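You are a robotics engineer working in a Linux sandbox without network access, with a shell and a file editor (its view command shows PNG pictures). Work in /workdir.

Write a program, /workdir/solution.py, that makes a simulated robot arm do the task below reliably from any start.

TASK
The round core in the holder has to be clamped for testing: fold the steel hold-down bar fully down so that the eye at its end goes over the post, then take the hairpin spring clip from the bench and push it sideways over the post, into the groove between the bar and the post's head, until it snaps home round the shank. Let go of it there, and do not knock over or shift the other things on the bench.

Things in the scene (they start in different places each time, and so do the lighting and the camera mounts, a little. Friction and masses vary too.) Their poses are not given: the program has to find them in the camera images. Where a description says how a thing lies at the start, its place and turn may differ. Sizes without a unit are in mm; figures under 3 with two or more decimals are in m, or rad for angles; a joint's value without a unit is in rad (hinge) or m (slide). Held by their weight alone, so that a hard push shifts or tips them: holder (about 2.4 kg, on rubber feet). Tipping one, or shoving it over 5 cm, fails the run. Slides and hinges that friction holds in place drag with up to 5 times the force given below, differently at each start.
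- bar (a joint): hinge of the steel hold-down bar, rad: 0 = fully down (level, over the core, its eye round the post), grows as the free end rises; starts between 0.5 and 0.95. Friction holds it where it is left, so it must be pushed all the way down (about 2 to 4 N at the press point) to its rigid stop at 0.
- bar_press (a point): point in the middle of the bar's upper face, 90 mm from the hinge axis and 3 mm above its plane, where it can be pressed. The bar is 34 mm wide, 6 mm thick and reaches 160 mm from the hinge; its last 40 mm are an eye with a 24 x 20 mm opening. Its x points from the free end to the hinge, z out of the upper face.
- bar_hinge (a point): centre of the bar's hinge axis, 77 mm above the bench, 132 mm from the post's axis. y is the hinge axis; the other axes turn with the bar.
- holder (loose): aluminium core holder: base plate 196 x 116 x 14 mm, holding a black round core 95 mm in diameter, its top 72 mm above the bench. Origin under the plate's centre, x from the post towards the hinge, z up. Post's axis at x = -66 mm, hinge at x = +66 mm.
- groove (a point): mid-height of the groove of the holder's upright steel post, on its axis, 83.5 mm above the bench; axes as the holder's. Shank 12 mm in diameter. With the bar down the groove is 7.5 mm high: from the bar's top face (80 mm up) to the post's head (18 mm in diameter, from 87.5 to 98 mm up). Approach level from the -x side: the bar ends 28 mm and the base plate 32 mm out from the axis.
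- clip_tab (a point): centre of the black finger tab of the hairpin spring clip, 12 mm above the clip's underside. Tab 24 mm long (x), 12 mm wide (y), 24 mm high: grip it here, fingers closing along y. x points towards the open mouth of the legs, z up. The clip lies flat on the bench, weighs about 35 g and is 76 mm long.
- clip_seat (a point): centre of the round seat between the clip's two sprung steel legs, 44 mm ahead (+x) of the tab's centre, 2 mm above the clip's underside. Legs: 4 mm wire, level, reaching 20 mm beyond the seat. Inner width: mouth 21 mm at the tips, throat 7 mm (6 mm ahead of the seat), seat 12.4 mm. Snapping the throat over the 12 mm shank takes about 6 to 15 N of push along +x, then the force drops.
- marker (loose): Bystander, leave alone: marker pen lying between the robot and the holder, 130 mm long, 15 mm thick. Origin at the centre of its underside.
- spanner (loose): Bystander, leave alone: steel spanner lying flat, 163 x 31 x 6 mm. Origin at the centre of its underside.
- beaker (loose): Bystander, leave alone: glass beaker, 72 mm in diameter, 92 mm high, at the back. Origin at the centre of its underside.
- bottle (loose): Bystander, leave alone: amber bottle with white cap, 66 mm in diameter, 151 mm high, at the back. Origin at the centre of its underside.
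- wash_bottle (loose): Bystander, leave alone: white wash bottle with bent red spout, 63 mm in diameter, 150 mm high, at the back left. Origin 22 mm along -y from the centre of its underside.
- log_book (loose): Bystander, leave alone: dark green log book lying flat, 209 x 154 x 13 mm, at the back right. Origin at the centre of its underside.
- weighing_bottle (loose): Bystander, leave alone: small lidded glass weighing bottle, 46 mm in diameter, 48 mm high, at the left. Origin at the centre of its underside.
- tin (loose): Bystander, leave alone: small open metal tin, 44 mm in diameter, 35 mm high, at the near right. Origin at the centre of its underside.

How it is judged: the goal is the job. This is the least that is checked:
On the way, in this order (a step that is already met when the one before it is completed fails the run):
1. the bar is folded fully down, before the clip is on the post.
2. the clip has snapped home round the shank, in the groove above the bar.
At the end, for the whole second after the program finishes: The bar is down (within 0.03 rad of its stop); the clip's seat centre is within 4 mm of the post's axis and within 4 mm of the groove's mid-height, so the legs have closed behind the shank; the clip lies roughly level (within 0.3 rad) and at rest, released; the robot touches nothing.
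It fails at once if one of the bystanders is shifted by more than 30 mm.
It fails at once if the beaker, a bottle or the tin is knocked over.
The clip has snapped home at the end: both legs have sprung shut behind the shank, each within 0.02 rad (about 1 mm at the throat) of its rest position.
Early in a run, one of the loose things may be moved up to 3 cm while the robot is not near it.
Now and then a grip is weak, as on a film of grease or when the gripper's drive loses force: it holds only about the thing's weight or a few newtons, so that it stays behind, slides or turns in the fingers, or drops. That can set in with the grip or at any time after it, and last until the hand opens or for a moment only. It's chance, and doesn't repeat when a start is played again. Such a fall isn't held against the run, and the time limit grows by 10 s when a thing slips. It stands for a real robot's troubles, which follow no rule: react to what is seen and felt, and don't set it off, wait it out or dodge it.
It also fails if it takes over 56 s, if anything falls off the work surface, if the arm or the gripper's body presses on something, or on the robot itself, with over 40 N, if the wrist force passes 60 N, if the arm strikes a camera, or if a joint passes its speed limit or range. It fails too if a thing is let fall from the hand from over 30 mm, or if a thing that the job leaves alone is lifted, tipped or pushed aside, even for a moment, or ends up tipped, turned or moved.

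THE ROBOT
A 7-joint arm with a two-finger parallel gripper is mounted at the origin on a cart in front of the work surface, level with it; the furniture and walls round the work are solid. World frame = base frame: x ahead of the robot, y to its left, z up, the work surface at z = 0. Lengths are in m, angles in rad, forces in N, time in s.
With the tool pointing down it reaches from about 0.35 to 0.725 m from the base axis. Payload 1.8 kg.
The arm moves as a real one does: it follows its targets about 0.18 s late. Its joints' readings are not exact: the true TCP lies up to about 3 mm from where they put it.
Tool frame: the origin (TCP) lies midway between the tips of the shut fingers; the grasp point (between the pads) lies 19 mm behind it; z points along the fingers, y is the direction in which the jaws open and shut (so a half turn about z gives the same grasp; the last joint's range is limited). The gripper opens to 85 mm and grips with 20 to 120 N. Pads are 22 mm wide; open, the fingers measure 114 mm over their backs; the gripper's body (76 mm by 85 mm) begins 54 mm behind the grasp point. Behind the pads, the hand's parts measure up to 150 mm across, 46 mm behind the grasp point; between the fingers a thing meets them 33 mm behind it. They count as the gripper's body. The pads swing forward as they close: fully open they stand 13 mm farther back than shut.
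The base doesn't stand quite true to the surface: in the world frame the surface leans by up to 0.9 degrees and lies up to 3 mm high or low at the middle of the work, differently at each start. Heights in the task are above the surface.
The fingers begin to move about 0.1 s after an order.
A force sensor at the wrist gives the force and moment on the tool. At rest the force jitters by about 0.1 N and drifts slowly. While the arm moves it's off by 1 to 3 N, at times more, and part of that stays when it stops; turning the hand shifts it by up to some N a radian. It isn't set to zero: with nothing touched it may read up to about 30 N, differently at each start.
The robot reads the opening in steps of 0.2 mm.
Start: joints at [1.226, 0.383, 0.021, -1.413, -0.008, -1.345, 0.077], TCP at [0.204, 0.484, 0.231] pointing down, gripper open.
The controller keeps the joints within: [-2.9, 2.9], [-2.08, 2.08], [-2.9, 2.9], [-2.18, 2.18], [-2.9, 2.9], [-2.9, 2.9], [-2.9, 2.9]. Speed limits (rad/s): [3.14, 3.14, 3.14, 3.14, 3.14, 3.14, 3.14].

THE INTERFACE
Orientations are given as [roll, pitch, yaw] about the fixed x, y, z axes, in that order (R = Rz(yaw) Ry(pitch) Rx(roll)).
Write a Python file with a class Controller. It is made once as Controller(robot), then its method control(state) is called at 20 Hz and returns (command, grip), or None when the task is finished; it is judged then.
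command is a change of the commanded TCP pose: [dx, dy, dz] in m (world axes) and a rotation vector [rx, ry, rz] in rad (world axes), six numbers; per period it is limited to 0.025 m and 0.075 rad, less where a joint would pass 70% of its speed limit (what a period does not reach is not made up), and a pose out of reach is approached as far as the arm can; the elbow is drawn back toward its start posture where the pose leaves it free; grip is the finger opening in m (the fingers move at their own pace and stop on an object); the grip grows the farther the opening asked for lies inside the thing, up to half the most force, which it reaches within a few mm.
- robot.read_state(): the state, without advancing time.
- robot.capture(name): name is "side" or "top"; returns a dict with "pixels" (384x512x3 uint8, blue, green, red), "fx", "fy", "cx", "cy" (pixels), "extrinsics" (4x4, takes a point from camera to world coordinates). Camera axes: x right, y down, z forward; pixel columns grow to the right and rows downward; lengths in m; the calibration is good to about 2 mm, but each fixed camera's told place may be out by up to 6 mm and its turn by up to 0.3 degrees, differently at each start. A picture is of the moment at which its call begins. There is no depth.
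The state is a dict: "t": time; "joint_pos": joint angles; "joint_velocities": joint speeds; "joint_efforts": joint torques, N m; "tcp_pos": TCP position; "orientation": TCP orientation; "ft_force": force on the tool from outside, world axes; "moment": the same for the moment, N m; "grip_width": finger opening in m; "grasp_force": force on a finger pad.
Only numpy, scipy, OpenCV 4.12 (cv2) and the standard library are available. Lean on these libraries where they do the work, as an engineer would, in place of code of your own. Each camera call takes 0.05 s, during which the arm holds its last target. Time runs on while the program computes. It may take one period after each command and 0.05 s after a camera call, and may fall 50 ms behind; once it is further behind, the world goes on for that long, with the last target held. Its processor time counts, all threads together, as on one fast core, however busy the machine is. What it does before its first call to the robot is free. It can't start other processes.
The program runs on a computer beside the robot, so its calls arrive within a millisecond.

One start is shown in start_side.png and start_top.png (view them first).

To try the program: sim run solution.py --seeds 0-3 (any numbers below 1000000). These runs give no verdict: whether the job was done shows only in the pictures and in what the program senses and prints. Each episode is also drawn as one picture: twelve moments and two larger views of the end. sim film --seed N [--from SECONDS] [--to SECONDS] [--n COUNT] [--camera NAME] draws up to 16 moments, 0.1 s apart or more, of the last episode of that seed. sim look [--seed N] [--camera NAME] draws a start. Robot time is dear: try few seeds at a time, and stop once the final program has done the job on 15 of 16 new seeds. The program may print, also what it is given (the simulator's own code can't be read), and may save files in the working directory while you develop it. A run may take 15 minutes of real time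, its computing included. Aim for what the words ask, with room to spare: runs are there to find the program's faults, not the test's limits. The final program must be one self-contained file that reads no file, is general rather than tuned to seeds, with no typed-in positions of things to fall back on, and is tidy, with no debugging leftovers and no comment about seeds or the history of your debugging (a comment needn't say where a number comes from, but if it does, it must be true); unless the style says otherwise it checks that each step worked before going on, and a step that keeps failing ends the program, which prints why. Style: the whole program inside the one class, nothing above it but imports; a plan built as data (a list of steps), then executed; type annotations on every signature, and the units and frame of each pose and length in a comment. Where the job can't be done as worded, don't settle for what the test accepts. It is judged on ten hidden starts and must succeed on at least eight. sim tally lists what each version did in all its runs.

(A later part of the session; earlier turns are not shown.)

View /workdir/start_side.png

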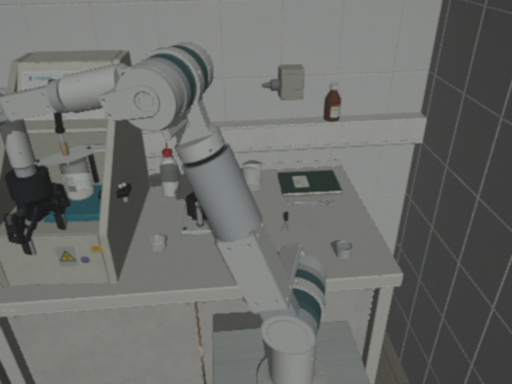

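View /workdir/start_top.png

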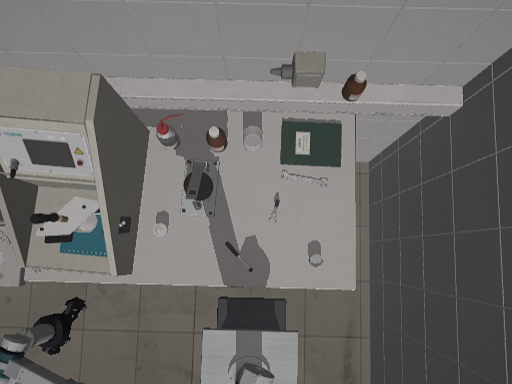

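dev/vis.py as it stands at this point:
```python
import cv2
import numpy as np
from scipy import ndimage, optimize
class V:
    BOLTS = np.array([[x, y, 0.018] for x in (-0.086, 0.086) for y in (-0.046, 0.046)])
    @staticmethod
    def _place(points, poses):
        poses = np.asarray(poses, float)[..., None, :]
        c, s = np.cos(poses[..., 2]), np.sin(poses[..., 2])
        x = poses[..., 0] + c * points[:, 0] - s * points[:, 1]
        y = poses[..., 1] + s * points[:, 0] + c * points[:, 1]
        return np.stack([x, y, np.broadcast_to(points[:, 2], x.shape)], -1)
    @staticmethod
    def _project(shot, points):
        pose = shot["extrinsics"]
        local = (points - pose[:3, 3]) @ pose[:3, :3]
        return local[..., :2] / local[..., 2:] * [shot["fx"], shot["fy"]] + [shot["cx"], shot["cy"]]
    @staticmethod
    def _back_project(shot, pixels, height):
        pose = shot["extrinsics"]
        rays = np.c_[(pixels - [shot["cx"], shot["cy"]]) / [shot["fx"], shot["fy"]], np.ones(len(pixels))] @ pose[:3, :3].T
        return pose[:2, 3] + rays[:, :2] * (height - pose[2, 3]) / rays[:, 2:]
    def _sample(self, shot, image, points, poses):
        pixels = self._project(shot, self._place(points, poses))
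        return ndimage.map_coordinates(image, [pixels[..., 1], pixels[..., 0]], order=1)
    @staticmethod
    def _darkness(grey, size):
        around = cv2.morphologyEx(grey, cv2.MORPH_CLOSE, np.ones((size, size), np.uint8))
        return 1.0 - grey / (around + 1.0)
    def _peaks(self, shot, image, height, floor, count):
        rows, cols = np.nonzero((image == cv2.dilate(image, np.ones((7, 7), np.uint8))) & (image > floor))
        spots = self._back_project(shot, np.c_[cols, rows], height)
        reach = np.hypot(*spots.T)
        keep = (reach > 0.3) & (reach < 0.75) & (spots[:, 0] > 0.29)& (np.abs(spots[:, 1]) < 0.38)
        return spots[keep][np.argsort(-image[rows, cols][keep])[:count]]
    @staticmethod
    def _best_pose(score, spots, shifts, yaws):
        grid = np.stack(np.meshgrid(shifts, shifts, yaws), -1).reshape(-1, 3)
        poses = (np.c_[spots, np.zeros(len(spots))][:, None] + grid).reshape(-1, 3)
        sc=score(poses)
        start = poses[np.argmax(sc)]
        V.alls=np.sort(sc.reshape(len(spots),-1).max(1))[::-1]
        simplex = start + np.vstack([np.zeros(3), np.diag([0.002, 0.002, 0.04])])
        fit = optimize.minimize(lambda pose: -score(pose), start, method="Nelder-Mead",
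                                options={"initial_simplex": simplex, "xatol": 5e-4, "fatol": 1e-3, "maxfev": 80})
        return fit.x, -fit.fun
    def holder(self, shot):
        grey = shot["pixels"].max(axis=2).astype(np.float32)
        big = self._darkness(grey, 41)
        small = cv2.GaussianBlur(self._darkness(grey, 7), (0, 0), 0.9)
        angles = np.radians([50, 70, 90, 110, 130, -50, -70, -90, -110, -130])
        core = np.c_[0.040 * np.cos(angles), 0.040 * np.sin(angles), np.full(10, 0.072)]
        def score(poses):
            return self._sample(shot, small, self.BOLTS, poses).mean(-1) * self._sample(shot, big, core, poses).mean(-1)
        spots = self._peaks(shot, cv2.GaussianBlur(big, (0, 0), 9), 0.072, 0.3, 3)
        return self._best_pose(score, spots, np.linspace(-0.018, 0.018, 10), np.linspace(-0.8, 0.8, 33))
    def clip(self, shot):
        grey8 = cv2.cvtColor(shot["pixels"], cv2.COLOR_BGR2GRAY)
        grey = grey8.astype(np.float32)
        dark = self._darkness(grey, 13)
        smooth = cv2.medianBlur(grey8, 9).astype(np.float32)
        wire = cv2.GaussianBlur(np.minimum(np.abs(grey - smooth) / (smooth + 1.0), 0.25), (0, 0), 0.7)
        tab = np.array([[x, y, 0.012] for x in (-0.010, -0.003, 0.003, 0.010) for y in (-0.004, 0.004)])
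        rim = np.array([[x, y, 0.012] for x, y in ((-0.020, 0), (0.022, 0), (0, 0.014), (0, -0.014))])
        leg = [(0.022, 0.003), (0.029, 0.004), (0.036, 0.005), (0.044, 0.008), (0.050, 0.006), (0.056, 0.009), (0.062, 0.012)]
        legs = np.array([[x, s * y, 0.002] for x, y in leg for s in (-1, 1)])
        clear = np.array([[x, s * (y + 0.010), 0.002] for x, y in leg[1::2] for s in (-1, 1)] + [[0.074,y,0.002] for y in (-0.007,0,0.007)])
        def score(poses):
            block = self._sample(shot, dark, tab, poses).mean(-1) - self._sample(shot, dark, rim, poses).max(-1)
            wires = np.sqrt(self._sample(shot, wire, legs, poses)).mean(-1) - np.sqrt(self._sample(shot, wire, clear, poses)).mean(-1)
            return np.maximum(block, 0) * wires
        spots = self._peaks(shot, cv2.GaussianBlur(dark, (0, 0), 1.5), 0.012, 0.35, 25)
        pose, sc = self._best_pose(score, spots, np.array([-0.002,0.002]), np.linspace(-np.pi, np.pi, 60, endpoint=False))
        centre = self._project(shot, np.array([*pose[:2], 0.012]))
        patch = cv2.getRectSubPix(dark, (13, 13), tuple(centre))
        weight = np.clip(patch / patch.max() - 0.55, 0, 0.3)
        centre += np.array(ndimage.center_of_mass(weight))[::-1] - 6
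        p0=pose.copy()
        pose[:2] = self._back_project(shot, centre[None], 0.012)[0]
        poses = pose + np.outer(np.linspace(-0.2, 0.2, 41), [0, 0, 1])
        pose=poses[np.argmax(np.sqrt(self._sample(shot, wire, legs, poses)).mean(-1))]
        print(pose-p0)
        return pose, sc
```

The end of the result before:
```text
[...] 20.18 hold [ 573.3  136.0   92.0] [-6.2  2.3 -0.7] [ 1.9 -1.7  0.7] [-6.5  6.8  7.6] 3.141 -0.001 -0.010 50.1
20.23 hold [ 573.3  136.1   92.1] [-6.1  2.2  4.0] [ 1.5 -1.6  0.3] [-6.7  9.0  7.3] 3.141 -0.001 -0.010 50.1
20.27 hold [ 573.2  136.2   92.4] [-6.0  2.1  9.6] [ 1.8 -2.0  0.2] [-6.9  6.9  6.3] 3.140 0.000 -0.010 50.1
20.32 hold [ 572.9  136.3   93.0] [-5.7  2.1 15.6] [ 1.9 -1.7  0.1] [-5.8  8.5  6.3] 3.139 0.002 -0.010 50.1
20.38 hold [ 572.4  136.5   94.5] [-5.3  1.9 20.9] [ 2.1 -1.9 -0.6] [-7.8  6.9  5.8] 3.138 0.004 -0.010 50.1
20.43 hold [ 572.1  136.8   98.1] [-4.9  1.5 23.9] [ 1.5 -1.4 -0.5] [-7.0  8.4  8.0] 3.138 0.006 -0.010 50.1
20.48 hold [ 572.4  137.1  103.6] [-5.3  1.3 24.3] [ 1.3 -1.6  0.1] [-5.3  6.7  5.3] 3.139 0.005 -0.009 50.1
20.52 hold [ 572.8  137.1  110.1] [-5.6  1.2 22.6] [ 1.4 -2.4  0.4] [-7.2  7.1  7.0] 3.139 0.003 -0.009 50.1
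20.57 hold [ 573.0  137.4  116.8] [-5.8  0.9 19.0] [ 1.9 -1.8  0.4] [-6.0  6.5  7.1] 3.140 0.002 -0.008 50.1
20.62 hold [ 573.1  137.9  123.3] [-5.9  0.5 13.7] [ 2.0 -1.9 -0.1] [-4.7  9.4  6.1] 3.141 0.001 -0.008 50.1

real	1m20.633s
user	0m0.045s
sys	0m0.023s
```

```bash
cd /workdir; cat > solution.py <<'E'
"""Fold a core holder's bar over its post and lock it there with a hairpin clip."""
from collections.abc import Callable, Generator
from typing import Any, NamedTuple

import cv2
import numpy as np
from scipy import ndimage, optimize
from scipy.spatial.transform import Rotation


class Controller:
    """The top camera finds the parts to within a centimetre; touch does the rest.

    Units are m, rad, N and s throughout. The tool always points down, so a tool
    pose is [x, y, z, yaw] of the TCP in the world frame. A part pose is
    [x, y, yaw] of the part's origin in the world frame.
    """

    # An action yields once per control period. A step's action returns None if
    # it worked, or else the reason why it did not.
    Action = Generator[None, None, Any]

    class Step(NamedTuple):
        name: str
        action: Callable[[], Generator[None, None, str | None]]
        resume_at: str  # the step to go back to after a failure
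        undo: Callable[[], Generator[None, None, None]] | None = None  # done first

    PERIOD = 0.05  # s
    MAX_FAILURES = 3  # per step
    UP = np.array([0.0, 0.0, 1.0, 0.0])  # world z, as a change of tool pose

    # Holder frame, m: origin under the plate's centre, x from post to hinge, z up.
    POST_X = -0.066
    HINGE_X = 0.066
    HINGE_Z = 0.077
    BAR_TOP_Z = 0.080
    CORE_TOP_Z = 0.072
    BAR_WIDTH = 0.034
    HEAD_WIDTH = 0.018
    BOLTS = np.array([[x, y, 0.018] for x in (-0.086, 0.086) for y in (-0.046, 0.046)])

    # Clip frame, m: origin under the tab's centre, x towards the mouth, z up.
    TAB_WIDTH = 0.012
    TAB_Z = 0.012
    SEAT_X = 0.044
    TIPS_X = 0.064
    LEG = np.array([[0.022, 0.003], [0.029, 0.004], [0.036, 0.005], [0.044, 0.008],
                    [0.050, 0.006], [0.056, 0.009], [0.062, 0.012]])  # x, |y| along a wire

    # Robot.
    PAD_HALF_WIDTH = 0.011  # m, along tool x
    WRIST_RANGE = 2.8  # rad of tool yaw either side of the TCP's bearing from the base
    TRAVEL_Z = 0.25  # m, world: the fingertips clear the raised bar
    CARRY_Z = 0.115  # m, world: the held clip clears the post
    # Tool poses, world: the way round the cabinet, and where the arm waits to take a picture.
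    ROUND_CABINET = np.array([0.17, 0.30, TRAVEL_Z, 0.6])
    VIEWPOINTS = np.array([[0.32, 0.20, TRAVEL_Z, 0.0], [0.30, -0.24, TRAVEL_Z, 0.0]])

    def __init__(self, robot: Any) -> None:
        cv2.setNumThreads(1)
        self.robot = robot
        self.state: dict[str, Any] = {}
        self.target = np.zeros(4)  # tool pose, world: where the arm is to go
        self.sent = np.zeros(4)  # tool pose, world: where it has been told to go
        self.opening = 0.0  # m, finger opening asked for
        self.holder = np.zeros(3)  # part pose, world, as the camera sees it
        self.clip = np.zeros(3)  # part pose, world
        self.post = np.zeros(2)  # m, world x and y of the post's axis, as felt
        self.camera_error = np.zeros(2)  # m, world x and y: felt minus seen
        self.bar_z = 0.0  # m, world z of the folded bar's top face, as felt
        self.pick_pose = np.zeros(4)  # tool pose, world, in which the clip was gripped
        self.heading = 0.0  # rad, world yaw of the direction the clip is pushed in
        self.push_yaw = 0.0  # rad, world yaw of the tool meanwhile
        self.groove_z = 0.0  # m, world z of the TCP with the legs in mid-groove
        self.run = self._execute(self._plan())

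    # ---------------------------------------------------------------- plan

    def _plan(self) -> list[Step]:
        step = self.Step
        return [
            step("leave start", self._leave_start, "leave start"),
            step("find holder", self._find_holder, "find holder"),
            step("fold bar", self._fold_bar, "find holder", self._back_off),
            step("feel post", self._feel_post, "find holder", self._back_off),
            step("find clip", self._find_clip, "find clip"),
            step("grip clip", self._grip_clip, "find clip", self._let_go),
            step("carry clip", self._carry_clip, "find clip", self._put_clip_back),
            step("find groove", self._find_groove, "find clip", self._put_clip_back),
            step("snap clip", self._snap_clip, "find clip", self._put_clip_back),
            step("release clip", self._release_clip, "find clip"),
        ]

    def _execute(self, plan: list[Step]) -> Action:
        names = [step.name for step in plan]
        failures = dict.fromkeys(names, 0)
        index = 0
        while index < len(plan):
            step = plan[index]
            reason = yield from step.action()
            if reason is None:
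                index += 1
                continue
            print(f"{self.state['t']:.1f} s: '{step.name}' failed: {reason}")
            if step.undo is not None:
                yield from step.undo()
            failures[step.name] += 1
            if failures[step.name] >= self.MAX_FAILURES:
                print(f"Giving up: '{step.name}' failed {self.MAX_FAILURES} times: {reason}")
                return
            index = names.index(step.resume_at)
        print(f"{self.state['t']:.1f} s: done, the bar is down and the clip is on the post")

    def control(self, state: dict[str, Any]) -> tuple[np.ndarray, float] | None:
        first_call = not self.state
        self.state = state
        if first_call:
            self.target = np.r_[state["tcp_pos"], state["orientation"][2]]
            self.sent = self.target.copy()
        try:
            next(self.run)
        except StopIteration:
            return None
        change = self.target - self.sent
        change /= max(1.0, np.linalg.norm(change[:3]) / 0.024, abs(change[3]) / 0.074)
        self.sent = self.sent + change
        return np.r_[change[:3], 0.0, 0.0, change[3]], self.opening

    # --------------------------------------------------------------- steps

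    def _leave_start(self) -> Action:
        yield from self._move(self.VIEWPOINTS[0], via=self.ROUND_CABINET)
        yield from self._wait(0.6)
        # The commands are relative, so take their origin from the arm at rest.
        self.target = self._pose()
        self.sent = self.target.copy()
        return None

    def _find_holder(self) -> Action:
        yield from self._go_to_viewpoint(0)
        self.holder, score = self._see_holder(self.robot.capture("top"))
        return None if score > 0.15 else "the holder is not in sight"

    def _fold_bar(self) -> Action:
        """Sweep the shut fingertips round the hinge, then press until the bar stalls."""
        yaw = self.holder[2]
        ahead = self._along(yaw)
        hinge = np.r_[self.holder[:2], self.HINGE_Z, yaw] + self.HINGE_X * ahead
        radius = 0.102  # m from the hinge to the pads' edge that bears on the bar

        def on_bar(angle: float) -> np.ndarray:
            return (hinge + (self.PAD_HALF_WIDTH - radius * np.cos(angle)) * ahead
                    + (0.003 + radius * np.sin(angle)) * self.UP)

        self.opening = 0.0
        angles = np.linspace(1.1, 0.08, 40)
        yield from self._move(self._at_height(on_bar(angles[0]), self.TRAVEL_Z))
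        yield from self._move(on_bar(angles[0]), speed=0.15)
        zero = self._force()
        for angle in angles:
            self.target = on_bar(angle)
            yield
            if np.linalg.norm(self._force() - zero) > 35.0:
                return "the bar is blocked"
        # The hinge's drag lets the fingers sink at a steady force; at the stop
        # they stand still while the force grows.
        history = []  # (m, N): world z of the TCP, upward force
        while self.target[2] > self.BAR_TOP_Z - 0.022:
            self.target = self.target - 0.012 * self.PERIOD * self.UP
            yield
            height, force = self._pose()[2], (self._force() - zero)[2]
            history.append((height, force))
            rise = force - min(f for z, f in history if z - height < 0.0006)
            if rise > 9.0 or force > 36.0:
                break
        else:
            return "no stop was felt"
        self.bar_z = height
        self.target = self._pose()
        yield from self._wait(0.15)
        if rise < 5.0 or abs(self.bar_z - self.BAR_TOP_Z) > 0.009:
            return f"the bar stalled at a height of {self.bar_z * 1000:.0f} mm"
        return None

    def _feel_post(self) -> Action:
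        """Pinch the bar's eye from the sides and the post's head from front and back."""
        yaw = self.holder[2]
        seen = self.holder[:2] + self.POST_X * self._along(yaw)[:2]
        above = np.r_[seen, self.bar_z + 0.030, yaw]
        yield from self._move(self._at_height(self.target, above[2]), speed=0.15)
        self.opening = 0.066
        yield from self._move(above, speed=0.15)
        yield from self._wait(0.15)
        if not (yield from self._move(self._at_height(above, self.bar_z - 0.006), speed=0.08, limit=8.0)):
            return "a finger landed on the holder"
        if not (yield from self._pinch(self.BAR_WIDTH)):
            return "the bar's eye is not between the fingers"
        beside = self._pose()
        self.opening = 0.056
        yield from self._wait(0.2)
        yield from self._move(self._at_height(beside, self.bar_z + 0.006), speed=0.08)
        yield from self._move(self.target - [0.0, 0.0, 0.0, np.pi / 2])
        if not (yield from self._pinch(self.HEAD_WIDTH)):
            return "the post's head is not between the fingers"
        ahead = self._along(yaw)
        self.post = (beside + ahead * ((self._pose() - beside) @ ahead))[:2]
        self.camera_error = self.post - seen
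        self.opening = 0.040
        yield from self._wait(0.25)
        yield from self._move(self.target + 0.04 * self.UP, speed=0.15)
        return None

    def _find_clip(self) -> Action:
        for viewpoint in range(len(self.VIEWPOINTS)):
            yield from self._go_to_viewpoint(viewpoint)
            self.clip, score = self._see_clip(self.robot.capture("top"))
            if score > 0.08:
                self.clip[:2] += self.camera_error
                return None
        return "the clip is not in sight"

    def _grip_clip(self) -> Action:
        """Feel for the bench on both sides of the tab, then grip just above it."""
        pick_yaw = self._choose_yaws()
        bench_z = self.bar_z - self.BAR_TOP_Z
        over = np.r_[self.clip[:2], self.CARRY_Z + 0.02, pick_yaw]
        self.opening = 0.040
        yield from self._move(over)
        if not (yield from self._move(self._at_height(over, bench_z + 0.012), speed=0.15, limit=10.0)):
            return "a finger landed on something"
        height = yield from self._touch_down(bench_z - 0.016, speed=0.02, force=3.0)
        if height is None:
            return "the bench was not felt"
        self.pick_pose = self._at_height(over, height + 0.005)
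        yield from self._move(self.pick_pose)
        self.opening = 0.0
        yield from self._wait(0.6)
        self.pick_pose = self._pose()
        self.bench_touch = height
        return self._check_grip()

    def _carry_clip(self) -> Action:
        over = self._clip_short_of_seat(0.038, self.CARRY_Z)
        yield from self._move(self._at_height(self.target, self.CARRY_Z), speed=0.15)
        if self._check_grip() is None:
            yield from self._move(over, speed=0.25)
        return self._check_grip()

    def _find_groove(self) -> Action:
        """Lower the legs' tips onto the end of the bar, which is the groove's floor."""
        expected = self.bar_z + 0.003
        if not (yield from self._move(self._at_height(self.target, expected + 0.007), speed=0.08, limit=6.0)):
            return "the clip hangs too low"
        height = yield from self._touch_down(expected - 0.008, speed=0.01, force=2.0)
        if height is None:
            return self._check_grip() or "the legs did not meet the bar"
        print("land", height - expected)
        self.groove_z = height + 0.0015
        yield from self._move(self._at_height(self.target, self.groove_z))
        yield from self._wait(0.2)
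        return self._check_grip()

    def _snap_clip(self) -> Action:
        ahead = self._along(self.heading)
        home = self._clip_short_of_seat(0.0, self.groove_z)
        zero = self._force()
        yield from self._move(self._clip_short_of_seat(0.02, self.groove_z), speed=0.04)
        for _ in range(100):
            self.target = self.target + 0.01 * self.PERIOD * ahead
            yield
            push = -(self._force() - zero) @ ahead[:3]
            if push > 18 or (self._pose() - home) @ ahead > 0.004 or ((self._pose() - home) @ ahead > -0.003 and push > 8):
                break
        self.target = self._pose()
        yield from self._wait(0.5)
        return None

    def _release_clip(self) -> Action:
        yield from self._let_go()
        yield from self._go_to_viewpoint(1)
        self.robot.capture("top")
        return None

    # ------------------------------------------------------------ recovery

    def _back_off(self) -> Action:
        self.target = self._pose()
        self.opening = 0.066
        yield from self._move(self._at_height(self.target, self.TRAVEL_Z), speed=0.15)

    def _let_go(self) -> Action:
        self.opening = 0.034
        yield from self._wait(0.35)
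        yield from self._move(self.target + 0.05 * self.UP, speed=0.12)

    def _put_clip_back(self) -> Action:
        yield from self._let_go()

    # -------------------------------------------------------------- motion

    def _pose(self) -> np.ndarray:
        """The measured tool pose, world frame, its yaw on the same turn as the target's."""
        yaw = self.target[3] + self._wrap(self.state["orientation"][2] - self.target[3])
        return np.r_[self.state["tcp_pos"], yaw]

    def _force(self) -> np.ndarray:
        """The wrist force in N, world axes, with the sensor's offset still in it."""
        return np.array(self.state["ft_force"])

    def _wait(self, seconds: float) -> Action:
        for _ in range(round(seconds / self.PERIOD)):
            yield

    def _move(self, goal: np.ndarray, speed: float = 0.3, via: np.ndarray | None = None,
              limit: float = np.inf) -> Action:
        """Ease to a tool pose (world) at a mean speed in m/s, bending the path towards `via`.

        Stops and returns False if the force changes by more than `limit` N.
        """
        start, zero = self.target, self._force()
        via = (start + goal) / 2 if via is None else via
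        length = np.linalg.norm((via - start)[:3]) + np.linalg.norm((goal - via)[:3])
        count = int(np.ceil(max(length / speed, abs(goal[3] - start[3]) / 1.0, 0.2) / self.PERIOD))
        for time in np.arange(1, count + 1) / count:
            share = time * time * (3 - 2 * time)
            self.target = (1 - share) ** 2 * start + 2 * share * (1 - share) * via + share ** 2 * goal
            yield
            if np.linalg.norm(self._force() - zero) > limit:
                self.target = self._pose()
                return False
        return True

    def _go_to_viewpoint(self, index: int) -> Action:
        goal = np.r_[self.VIEWPOINTS[index, :3], np.clip(self.target[3], -1.6, 1.6)]
        if np.linalg.norm((goal - self.target)[:3]) > 0.02:
            yield from self._move(goal, via=np.r_[self.target[:2], self.TRAVEL_Z, self.target[3]])
        yield from self._wait(0.1)

    def _touch_down(self, lowest: float, speed: float, force: float) -> Action:
        """Sink at `speed` m/s until `force` N pushes back; return the TCP's world z there.

        Returns None if nothing is met above the world z `lowest`.
        """
        yield from self._wait(0.25)
        zero = self._force()
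        while self.target[2] > lowest:
            self.target = self.target - speed * self.PERIOD * self.UP
            yield
            if (self._force() - zero)[2] > force:
                return self._pose()[2]
        return None

    def _pinch(self, width: float) -> Action:
        """Close on a fixed part `width` m across, yielding sideways until centred on it.

        Returns whether the fingers stopped at that width.
        """
        yield from self._wait(0.15)
        across = self._along(self.target[3] + np.pi / 2)
        settled = 0
        for _ in range(round(2.0 / self.PERIOD)):
            self.opening = max(self.opening - 0.05 * self.PERIOD, width - 0.003)
            self.target = self.target + 0.3 * across * ((self._pose() - self.target) @ across)
            yield
            settled = settled + 1 if abs(self.state["grip_width"] - width) < 0.0015 else 0
            if settled >= 6:
                return True
        return False

    # ------------------------------------------------------------ geometry

    @staticmethod
    def _wrap(angle: float) -> float:
        return (angle + np.pi) % (2 * np.pi) - np.pi

    @staticmethod
    def _along(yaw: float) -> np.ndarray:
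        """The level unit vector with this world yaw, as a change of tool pose."""
        return np.array([np.cos(yaw), np.sin(yaw), 0.0, 0.0])

    @staticmethod
    def _at_height(pose: np.ndarray, height: float) -> np.ndarray:
        """The tool pose moved to a world z in m."""
        return np.r_[pose[:2], height, pose[3]]

    def _clip_short_of_seat(self, gap: float, height: float) -> np.ndarray:
        """The tool pose (world, at z `height`) with the clip's seat `gap` m short of the post."""
        return np.r_[self.post, height, self.push_yaw] - (self.SEAT_X + gap) * self._along(self.heading)

    def _choose_yaws(self) -> float:
        """Set the push's heading and tool yaw, and return the tool yaw (world) for the pick.

        The tab can be gripped either way round, but the last joint must reach both
        poses; where it cannot, the round post is approached slightly askew.
        """
        pick_bearing = np.arctan2(self.clip[1], self.clip[0])
        options = []
        for flip in (0.0, np.pi):
            pick_turn = self._wrap(self.clip[2] + flip - pick_bearing)
            for skew in np.linspace(-0.4, 0.4, 41):
                heading = self.holder[2] + skew
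                x, y = self.post - (self.SEAT_X + 0.02) * self._along(heading)[:2]
                push_bearing = np.arctan2(y, x)
                push_turn = self._wrap(heading + flip - push_bearing)
                excess = max(abs(pick_turn), abs(push_turn), self.WRIST_RANGE)
                options.append((excess, flip, abs(skew), heading, push_bearing + push_turn, pick_bearing + pick_turn))
        *_, self.heading, self.push_yaw, pick_yaw = min(options)
        return pick_yaw

    def _check_grip(self) -> str | None:
        width = self.state["grip_width"]
        if abs(width - self.TAB_WIDTH) > 0.003:
            return f"the fingers are {width * 1000:.1f} mm apart, not on the tab's sides"
        return None

    # -------------------------------------------------------------- vision

    def _see_holder(self, shot: dict[str, Any]) -> tuple[np.ndarray, float]:
        """Fit the black core and the four bolt heads; return the part pose and its score."""
        grey = shot["pixels"].max(axis=2).astype(np.float32)
        patches = self._darkness(grey, 41)
        dots = cv2.GaussianBlur(self._darkness(grey, 7), (0, 0), 0.9)
        angles = np.radians([50, 70, 90, 110, 130, -50, -70, -90, -110, -130])
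        # Holder frame, m: points of the core's top on both sides of the bar.
        core = np.c_[0.040 * np.cos(angles), 0.040 * np.sin(angles), np.full(10, self.CORE_TOP_Z)]

        def score(poses: np.ndarray) -> np.ndarray:
            return (self._sample(shot, dots, self.BOLTS, poses).mean(-1)
                    * self._sample(shot, patches, core, poses).mean(-1))

        spots = self._peaks(shot, cv2.GaussianBlur(patches, (0, 0), 9), self.CORE_TOP_Z, 3)
        return self._best_pose(score, spots, np.linspace(-0.021, 0.021, 11), np.linspace(-0.8, 0.8, 33))

    def _see_clip(self, shot: dict[str, Any]) -> tuple[np.ndarray, float]:
        """Fit the black tab and the two wires; return the part pose and its score."""
        grey = cv2.cvtColor(shot["pixels"], cv2.COLOR_BGR2GRAY)
        dark = self._darkness(grey.astype(np.float32), 13)
        smooth = cv2.medianBlur(grey, 9).astype(np.float32)
        contrast = np.minimum(np.abs(grey - smooth) / (smooth + 1.0), 0.25)
        wires = np.sqrt(cv2.GaussianBlur(contrast, (0, 0), 0.7))
        # Clip frame, m: points on the tab, round it, on the legs and round them.
        tab = np.array([[x, y, self.TAB_Z] for x in (-0.010, -0.003, 0.003, 0.010) for y in (-0.004, 0.004)])
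        off_tab = np.array([[x, y, self.TAB_Z] for x, y in ((-0.020, 0), (0.022, 0), (0, 0.014), (0, -0.014))])
        legs = np.array([[x, side * y, 0.002] for x, y in self.LEG for side in (-1, 1)])
        off_legs = np.array([[x, side * (y + 0.010), 0.002] for x, y in self.LEG[1::2] for side in (-1, 1)]
                            + [[self.TIPS_X + 0.010, y, 0.002] for y in (-0.007, 0.0, 0.007)])

        def score(poses: np.ndarray) -> np.ndarray:
            block = self._sample(shot, dark, tab, poses).mean(-1) - self._sample(shot, dark, off_tab, poses).max(-1)
            fork = self._sample(shot, wires, legs, poses).mean(-1) - self._sample(shot, wires, off_legs, poses).mean(-1)
            return np.maximum(block, 0.0) * fork

        spots = self._peaks(shot, cv2.GaussianBlur(dark, (0, 0), 1.5), self.TAB_Z, 25)
        pose, best = self._best_pose(score, spots, np.array([-0.002, 0.002]), np.linspace(-np.pi, np.pi, 61))
        # The tab's centroid gives the finest place, the wires the finest yaw.
        pixel = self._project(shot, np.r_[pose[:2], self.TAB_Z])
        patch = cv2.getRectSubPix(dark, (13, 13), tuple(pixel))
        pixel += np.array(ndimage.center_of_mass(np.clip(patch / patch.max() - 0.55, 0.0, 0.3)))[::-1] - 6
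        pose[:2] = self._back_project(shot, pixel[None], self.TAB_Z)[0]
        poses = pose + np.outer(np.linspace(-0.2, 0.2, 41), [0.0, 0.0, 1.0])
        return poses[np.argmax(self._sample(shot, wires, legs, poses).mean(-1))], best

    @staticmethod
    def _darkness(grey: np.ndarray, size: int) -> np.ndarray:
        """How much darker than their surroundings (0 to 1) things under `size` pixels are."""
        return 1.0 - grey / (cv2.morphologyEx(grey, cv2.MORPH_CLOSE, np.ones((size, size), np.uint8)) + 1.0)

    def _peaks(self, shot: dict[str, Any], image: np.ndarray, height: float, count: int) -> np.ndarray:
        """World x and y in m, at world z `height`, of the strongest peaks on the reachable bench."""
        rows, cols = np.nonzero((image == cv2.dilate(image, np.ones((7, 7), np.uint8))) & (image > 0.25))
        spots = self._back_project(shot, np.c_[cols, rows], height)
        keep = (np.hypot(*spots.T) < 0.75) & (spots[:, 0] > 0.29) & (np.abs(spots[:, 1]) < 0.38)
        return spots[keep][np.argsort(-image[rows, cols][keep])[:count]]

    @staticmethod
    def _best_pose(score: Callable[[np.ndarray], np.ndarray], spots: np.ndarray, shifts: np.ndarray,
                   yaws: np.ndarray) -> tuple[np.ndarray, float]:
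        """Search shifts (m) and yaws round the spots (world); return the best part pose and score."""
        if len(spots) == 0:
            return np.zeros(3), 0.0
        grid = np.stack(np.meshgrid(shifts, shifts, yaws), -1).reshape(-1, 3)
        poses = (np.c_[spots, np.zeros(len(spots))][:, None] + grid).reshape(-1, 3)
        start = poses[np.argmax(score(poses))]

        def cost(pose: np.ndarray) -> float:
            return -float(score(pose))

        simplex = start + np.vstack([np.zeros(3), np.diag([0.002, 0.002, 0.04])])
        fit = optimize.minimize(cost, start, method="Nelder-Mead",
                                options={"initial_simplex": simplex, "xatol": 5e-4, "fatol": 1e-3, "maxfev": 80})
        return fit.x, -fit.fun

    def _sample(self, shot: dict[str, Any], image: np.ndarray, points: np.ndarray, poses: np.ndarray) -> np.ndarray:
        """The image's values at a part's points (m, part frame) for each part pose (world)."""
        x, y, yaw = np.moveaxis(poses[..., None, :], -1, 0)
        cos, sin = np.cos(yaw), np.sin(yaw)
        world = np.stack(np.broadcast_arrays(x + cos * points[:, 0] - sin * points[:, 1],
                                             y + sin * points[:, 0] + cos * points[:, 1], points[:, 2]), -1)
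        pixels = self._project(shot, world)
        return ndimage.map_coordinates(image, [pixels[..., 1], pixels[..., 0]], order=1)

    @staticmethod
    def _project(shot: dict[str, Any], points: np.ndarray) -> np.ndarray:
        """Pixel column and row of points given in m in the world frame."""
        camera = np.asarray(shot["extrinsics"])
        local = (points - camera[:3, 3]) @ camera[:3, :3]
        return local[..., :2] / local[..., 2:] * [shot["fx"], shot["fy"]] + [shot["cx"], shot["cy"]]

    @staticmethod
    def _back_project(shot: dict[str, Any], pixels: np.ndarray, height: float) -> np.ndarray:
        """World x and y in m where the pixels' rays cross the world z `height`."""
        camera = np.asarray(shot["extrinsics"])
        slopes = (pixels - [shot["cx"], shot["cy"]]) / [shot["fx"], shot["fy"]]
        rays = np.c_[slopes, np.ones(len(pixels))] @ camera[:3, :3].T
        return camera[:2, 3] + rays[:, :2] * (height - camera[2, 3]) / rays[:, 2:]
E
cat > dev/tail.py <<'E'

import pickle as _pk, time as _tm
_Base = Controller
class _Rob:
    def __init__(s, r): s.r=r; s.pics=[]; s.t=0
    def capture(s,n):
        c=s.r.capture(n); s.pics.append((s.t,c)); return c
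class Controller(_Base):
    def __init__(s, robot):
        s.log=[]; s.tag=''; super().__init__(_Rob(robot)); s.fn='/workdir/data/log_%d.pkl'%(_tm.time()*1e6); print(s.fn); s.saved=False
    def _plan(s):
        def wrap(n,a):
            def f():
                s.tag=n; t=s.state['t']; r=yield from a(); s.times.append('%s %.1f'%(n.split()[0],s.state['t'])); return r
            return f
        s.times=[]
        return [p._replace(action=wrap(p.name,p.action),undo=p.undo and wrap('undo',p.undo)) for p in super()._plan()]
    def save(s):
        _pk.dump(dict(log=s.log,pics=s.robot.pics,**{k:v for k,v in vars(s).items() if isinstance(v,(float,np.ndarray))}),open(s.fn,'wb'))
        print(' | '.join(s.times)); print('camerr',np.round(s.camera_error*1e3,1),'bar_z %.1f'%(s.bar_z*1e3),'holder',np.round(s.holder,3),'clip',np.round(s.clip,3),'skew %.2f pushyaw %.2f'%(s.heading-s.holder[2],s.push_yaw))
    def control(s, st):
        s.robot.t=st['t']
        r=super().control(st); s.log.append((s.tag,st,s.target.copy(),s.opening))
        if r is None or (st['t']>55 and len(s.log)%60==0): s.save()
        return r
E
cat > dev/go.sh <<'E'
#!/bin/bash
cd /workdir; cat solution.py dev/tail.py $2 > dev/logged.py
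sim run dev/logged.py --seeds $1 > dev/out.txt
python3 - <<'P'
import re,os
t=open('/workdir/dev/out.txt').read()
for s,f in re.findall(r'seed (\d+):.*?(/workdir/data/log_\d+\.pkl)',t,re.S):
    if os.path.exists(f): os.rename(f,f'/workdir/data/run{s}.pkl')
P
grep -v log_ dev/out.txt | sed 's/(forces smoothed.*limit)//'
E
chmod +x dev/go.sh
cat > dev/plot.py <<'E'
import pickle,numpy as np,sys,cv2
from scipy.spatial.transform import Rotation as R
np.set_printoptions(precision=1,suppress=True,linewidth=220,sign=' ',floatmode='fixed')
d=pickle.load(open(f'/workdir/data/run{sys.argv[1]}.pkl','rb'));tags=sys.argv[2].split(',');n=int(sys.argv[3]) if len(sys.argv)>3 else 2
h=d['heading'];M=np.array([[np.cos(h),np.sin(h),0],[-np.sin(h),np.cos(h),0],[0,0,1]]);o=np.r_[d['post'],d['bar_z']]
f0=None
for i,(tag,st,tg,g) in enumerate(d['log']):
    if tag not in tags: continue
    if f0 is None: f0=st['ft_force'];m0=st['moment']
    z=M@R.from_euler('xyz',st['orientation']).as_matrix()[:,2]
    if i%n==0: print('%.2f'%st['t'],tag[:6],M@(st['tcp_pos']-o)*1e3,M@(tg[:3]-st['tcp_pos'])*1e3,'F',M@(st['ft_force']-f0),'M',M@(st['moment']-m0)*1e2,'tilt',z[:2]*1e3,'w %.1f g %.0f'%(st['grip_width']*1e3,st['grasp_force']))
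E
time dev/go.sh 0-1
```

```text
seed 0: ran (33.27 s, 0.47 s of it while the program computed)
  peaks : {'wrist_N': 19.71, 'joint_speed': 0.41}
  printed:
    10.4 s: 'feel post' failed: the bar's eye is not between the fingers
    20.6 s: 'feel post' failed: the bar's eye is not between the fingers
    30.8 s: 'feel post' failed: the bar's eye is not between the fingers
    Giving up: 'feel post' failed 3 times: the bar's eye is not between the fingers
    leave 1.9 | find 1.9 | fold 7.2 | feel 10.4 | undo 11.6 | find 12.6 | fold 17.4 | feel 20.6 | undo 21.8 | find 22.8 | fold 27.6 | feel 30.8 | undo 32.0
    camerr [0. 0.] bar_z 84.3 holder [ 0.63   0.116 -0.341] clip [0. 0. 0.] skew 0.34 pushyaw 0.00
seed 1: ran (34.15 s, 0.9 s of it while the program computed)
  peaks : {'wrist_N': 20.79, 'joint_speed': 0.39}
  printed:
    11.2 s: 'feel post' failed: the bar's eye is not between the fingers
    21.4 s: 'feel post' failed: the bar's eye is not between the fingers
    31.6 s: 'feel post' failed: the bar's eye is not between the fingers
    Giving up: 'feel post' failed 3 times: the bar's eye is not between the fingers
    leave 1.9 | find 1.9 | fold 8.0 | feel 11.2 | undo 12.4 | find 13.4 | fold 18.2 | feel 21.4 | undo 22.6 | find 23.6 | fold 28.4 | feel 31.6 | undo 32.9
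    camerr [0. 0.] bar_z 80.9 holder [0.567 0.057 0.313] clip [0. 0. 0.] skew -0.31 pushyaw 0.00
seed 0 drawn, picture: /workdir/pics/film_21_0.png
seed 1 drawn, picture: /workdir/pics/film_21_1.png
2 run

real	3m3.764s
user	0m0.094s
sys	0m0.076s
```

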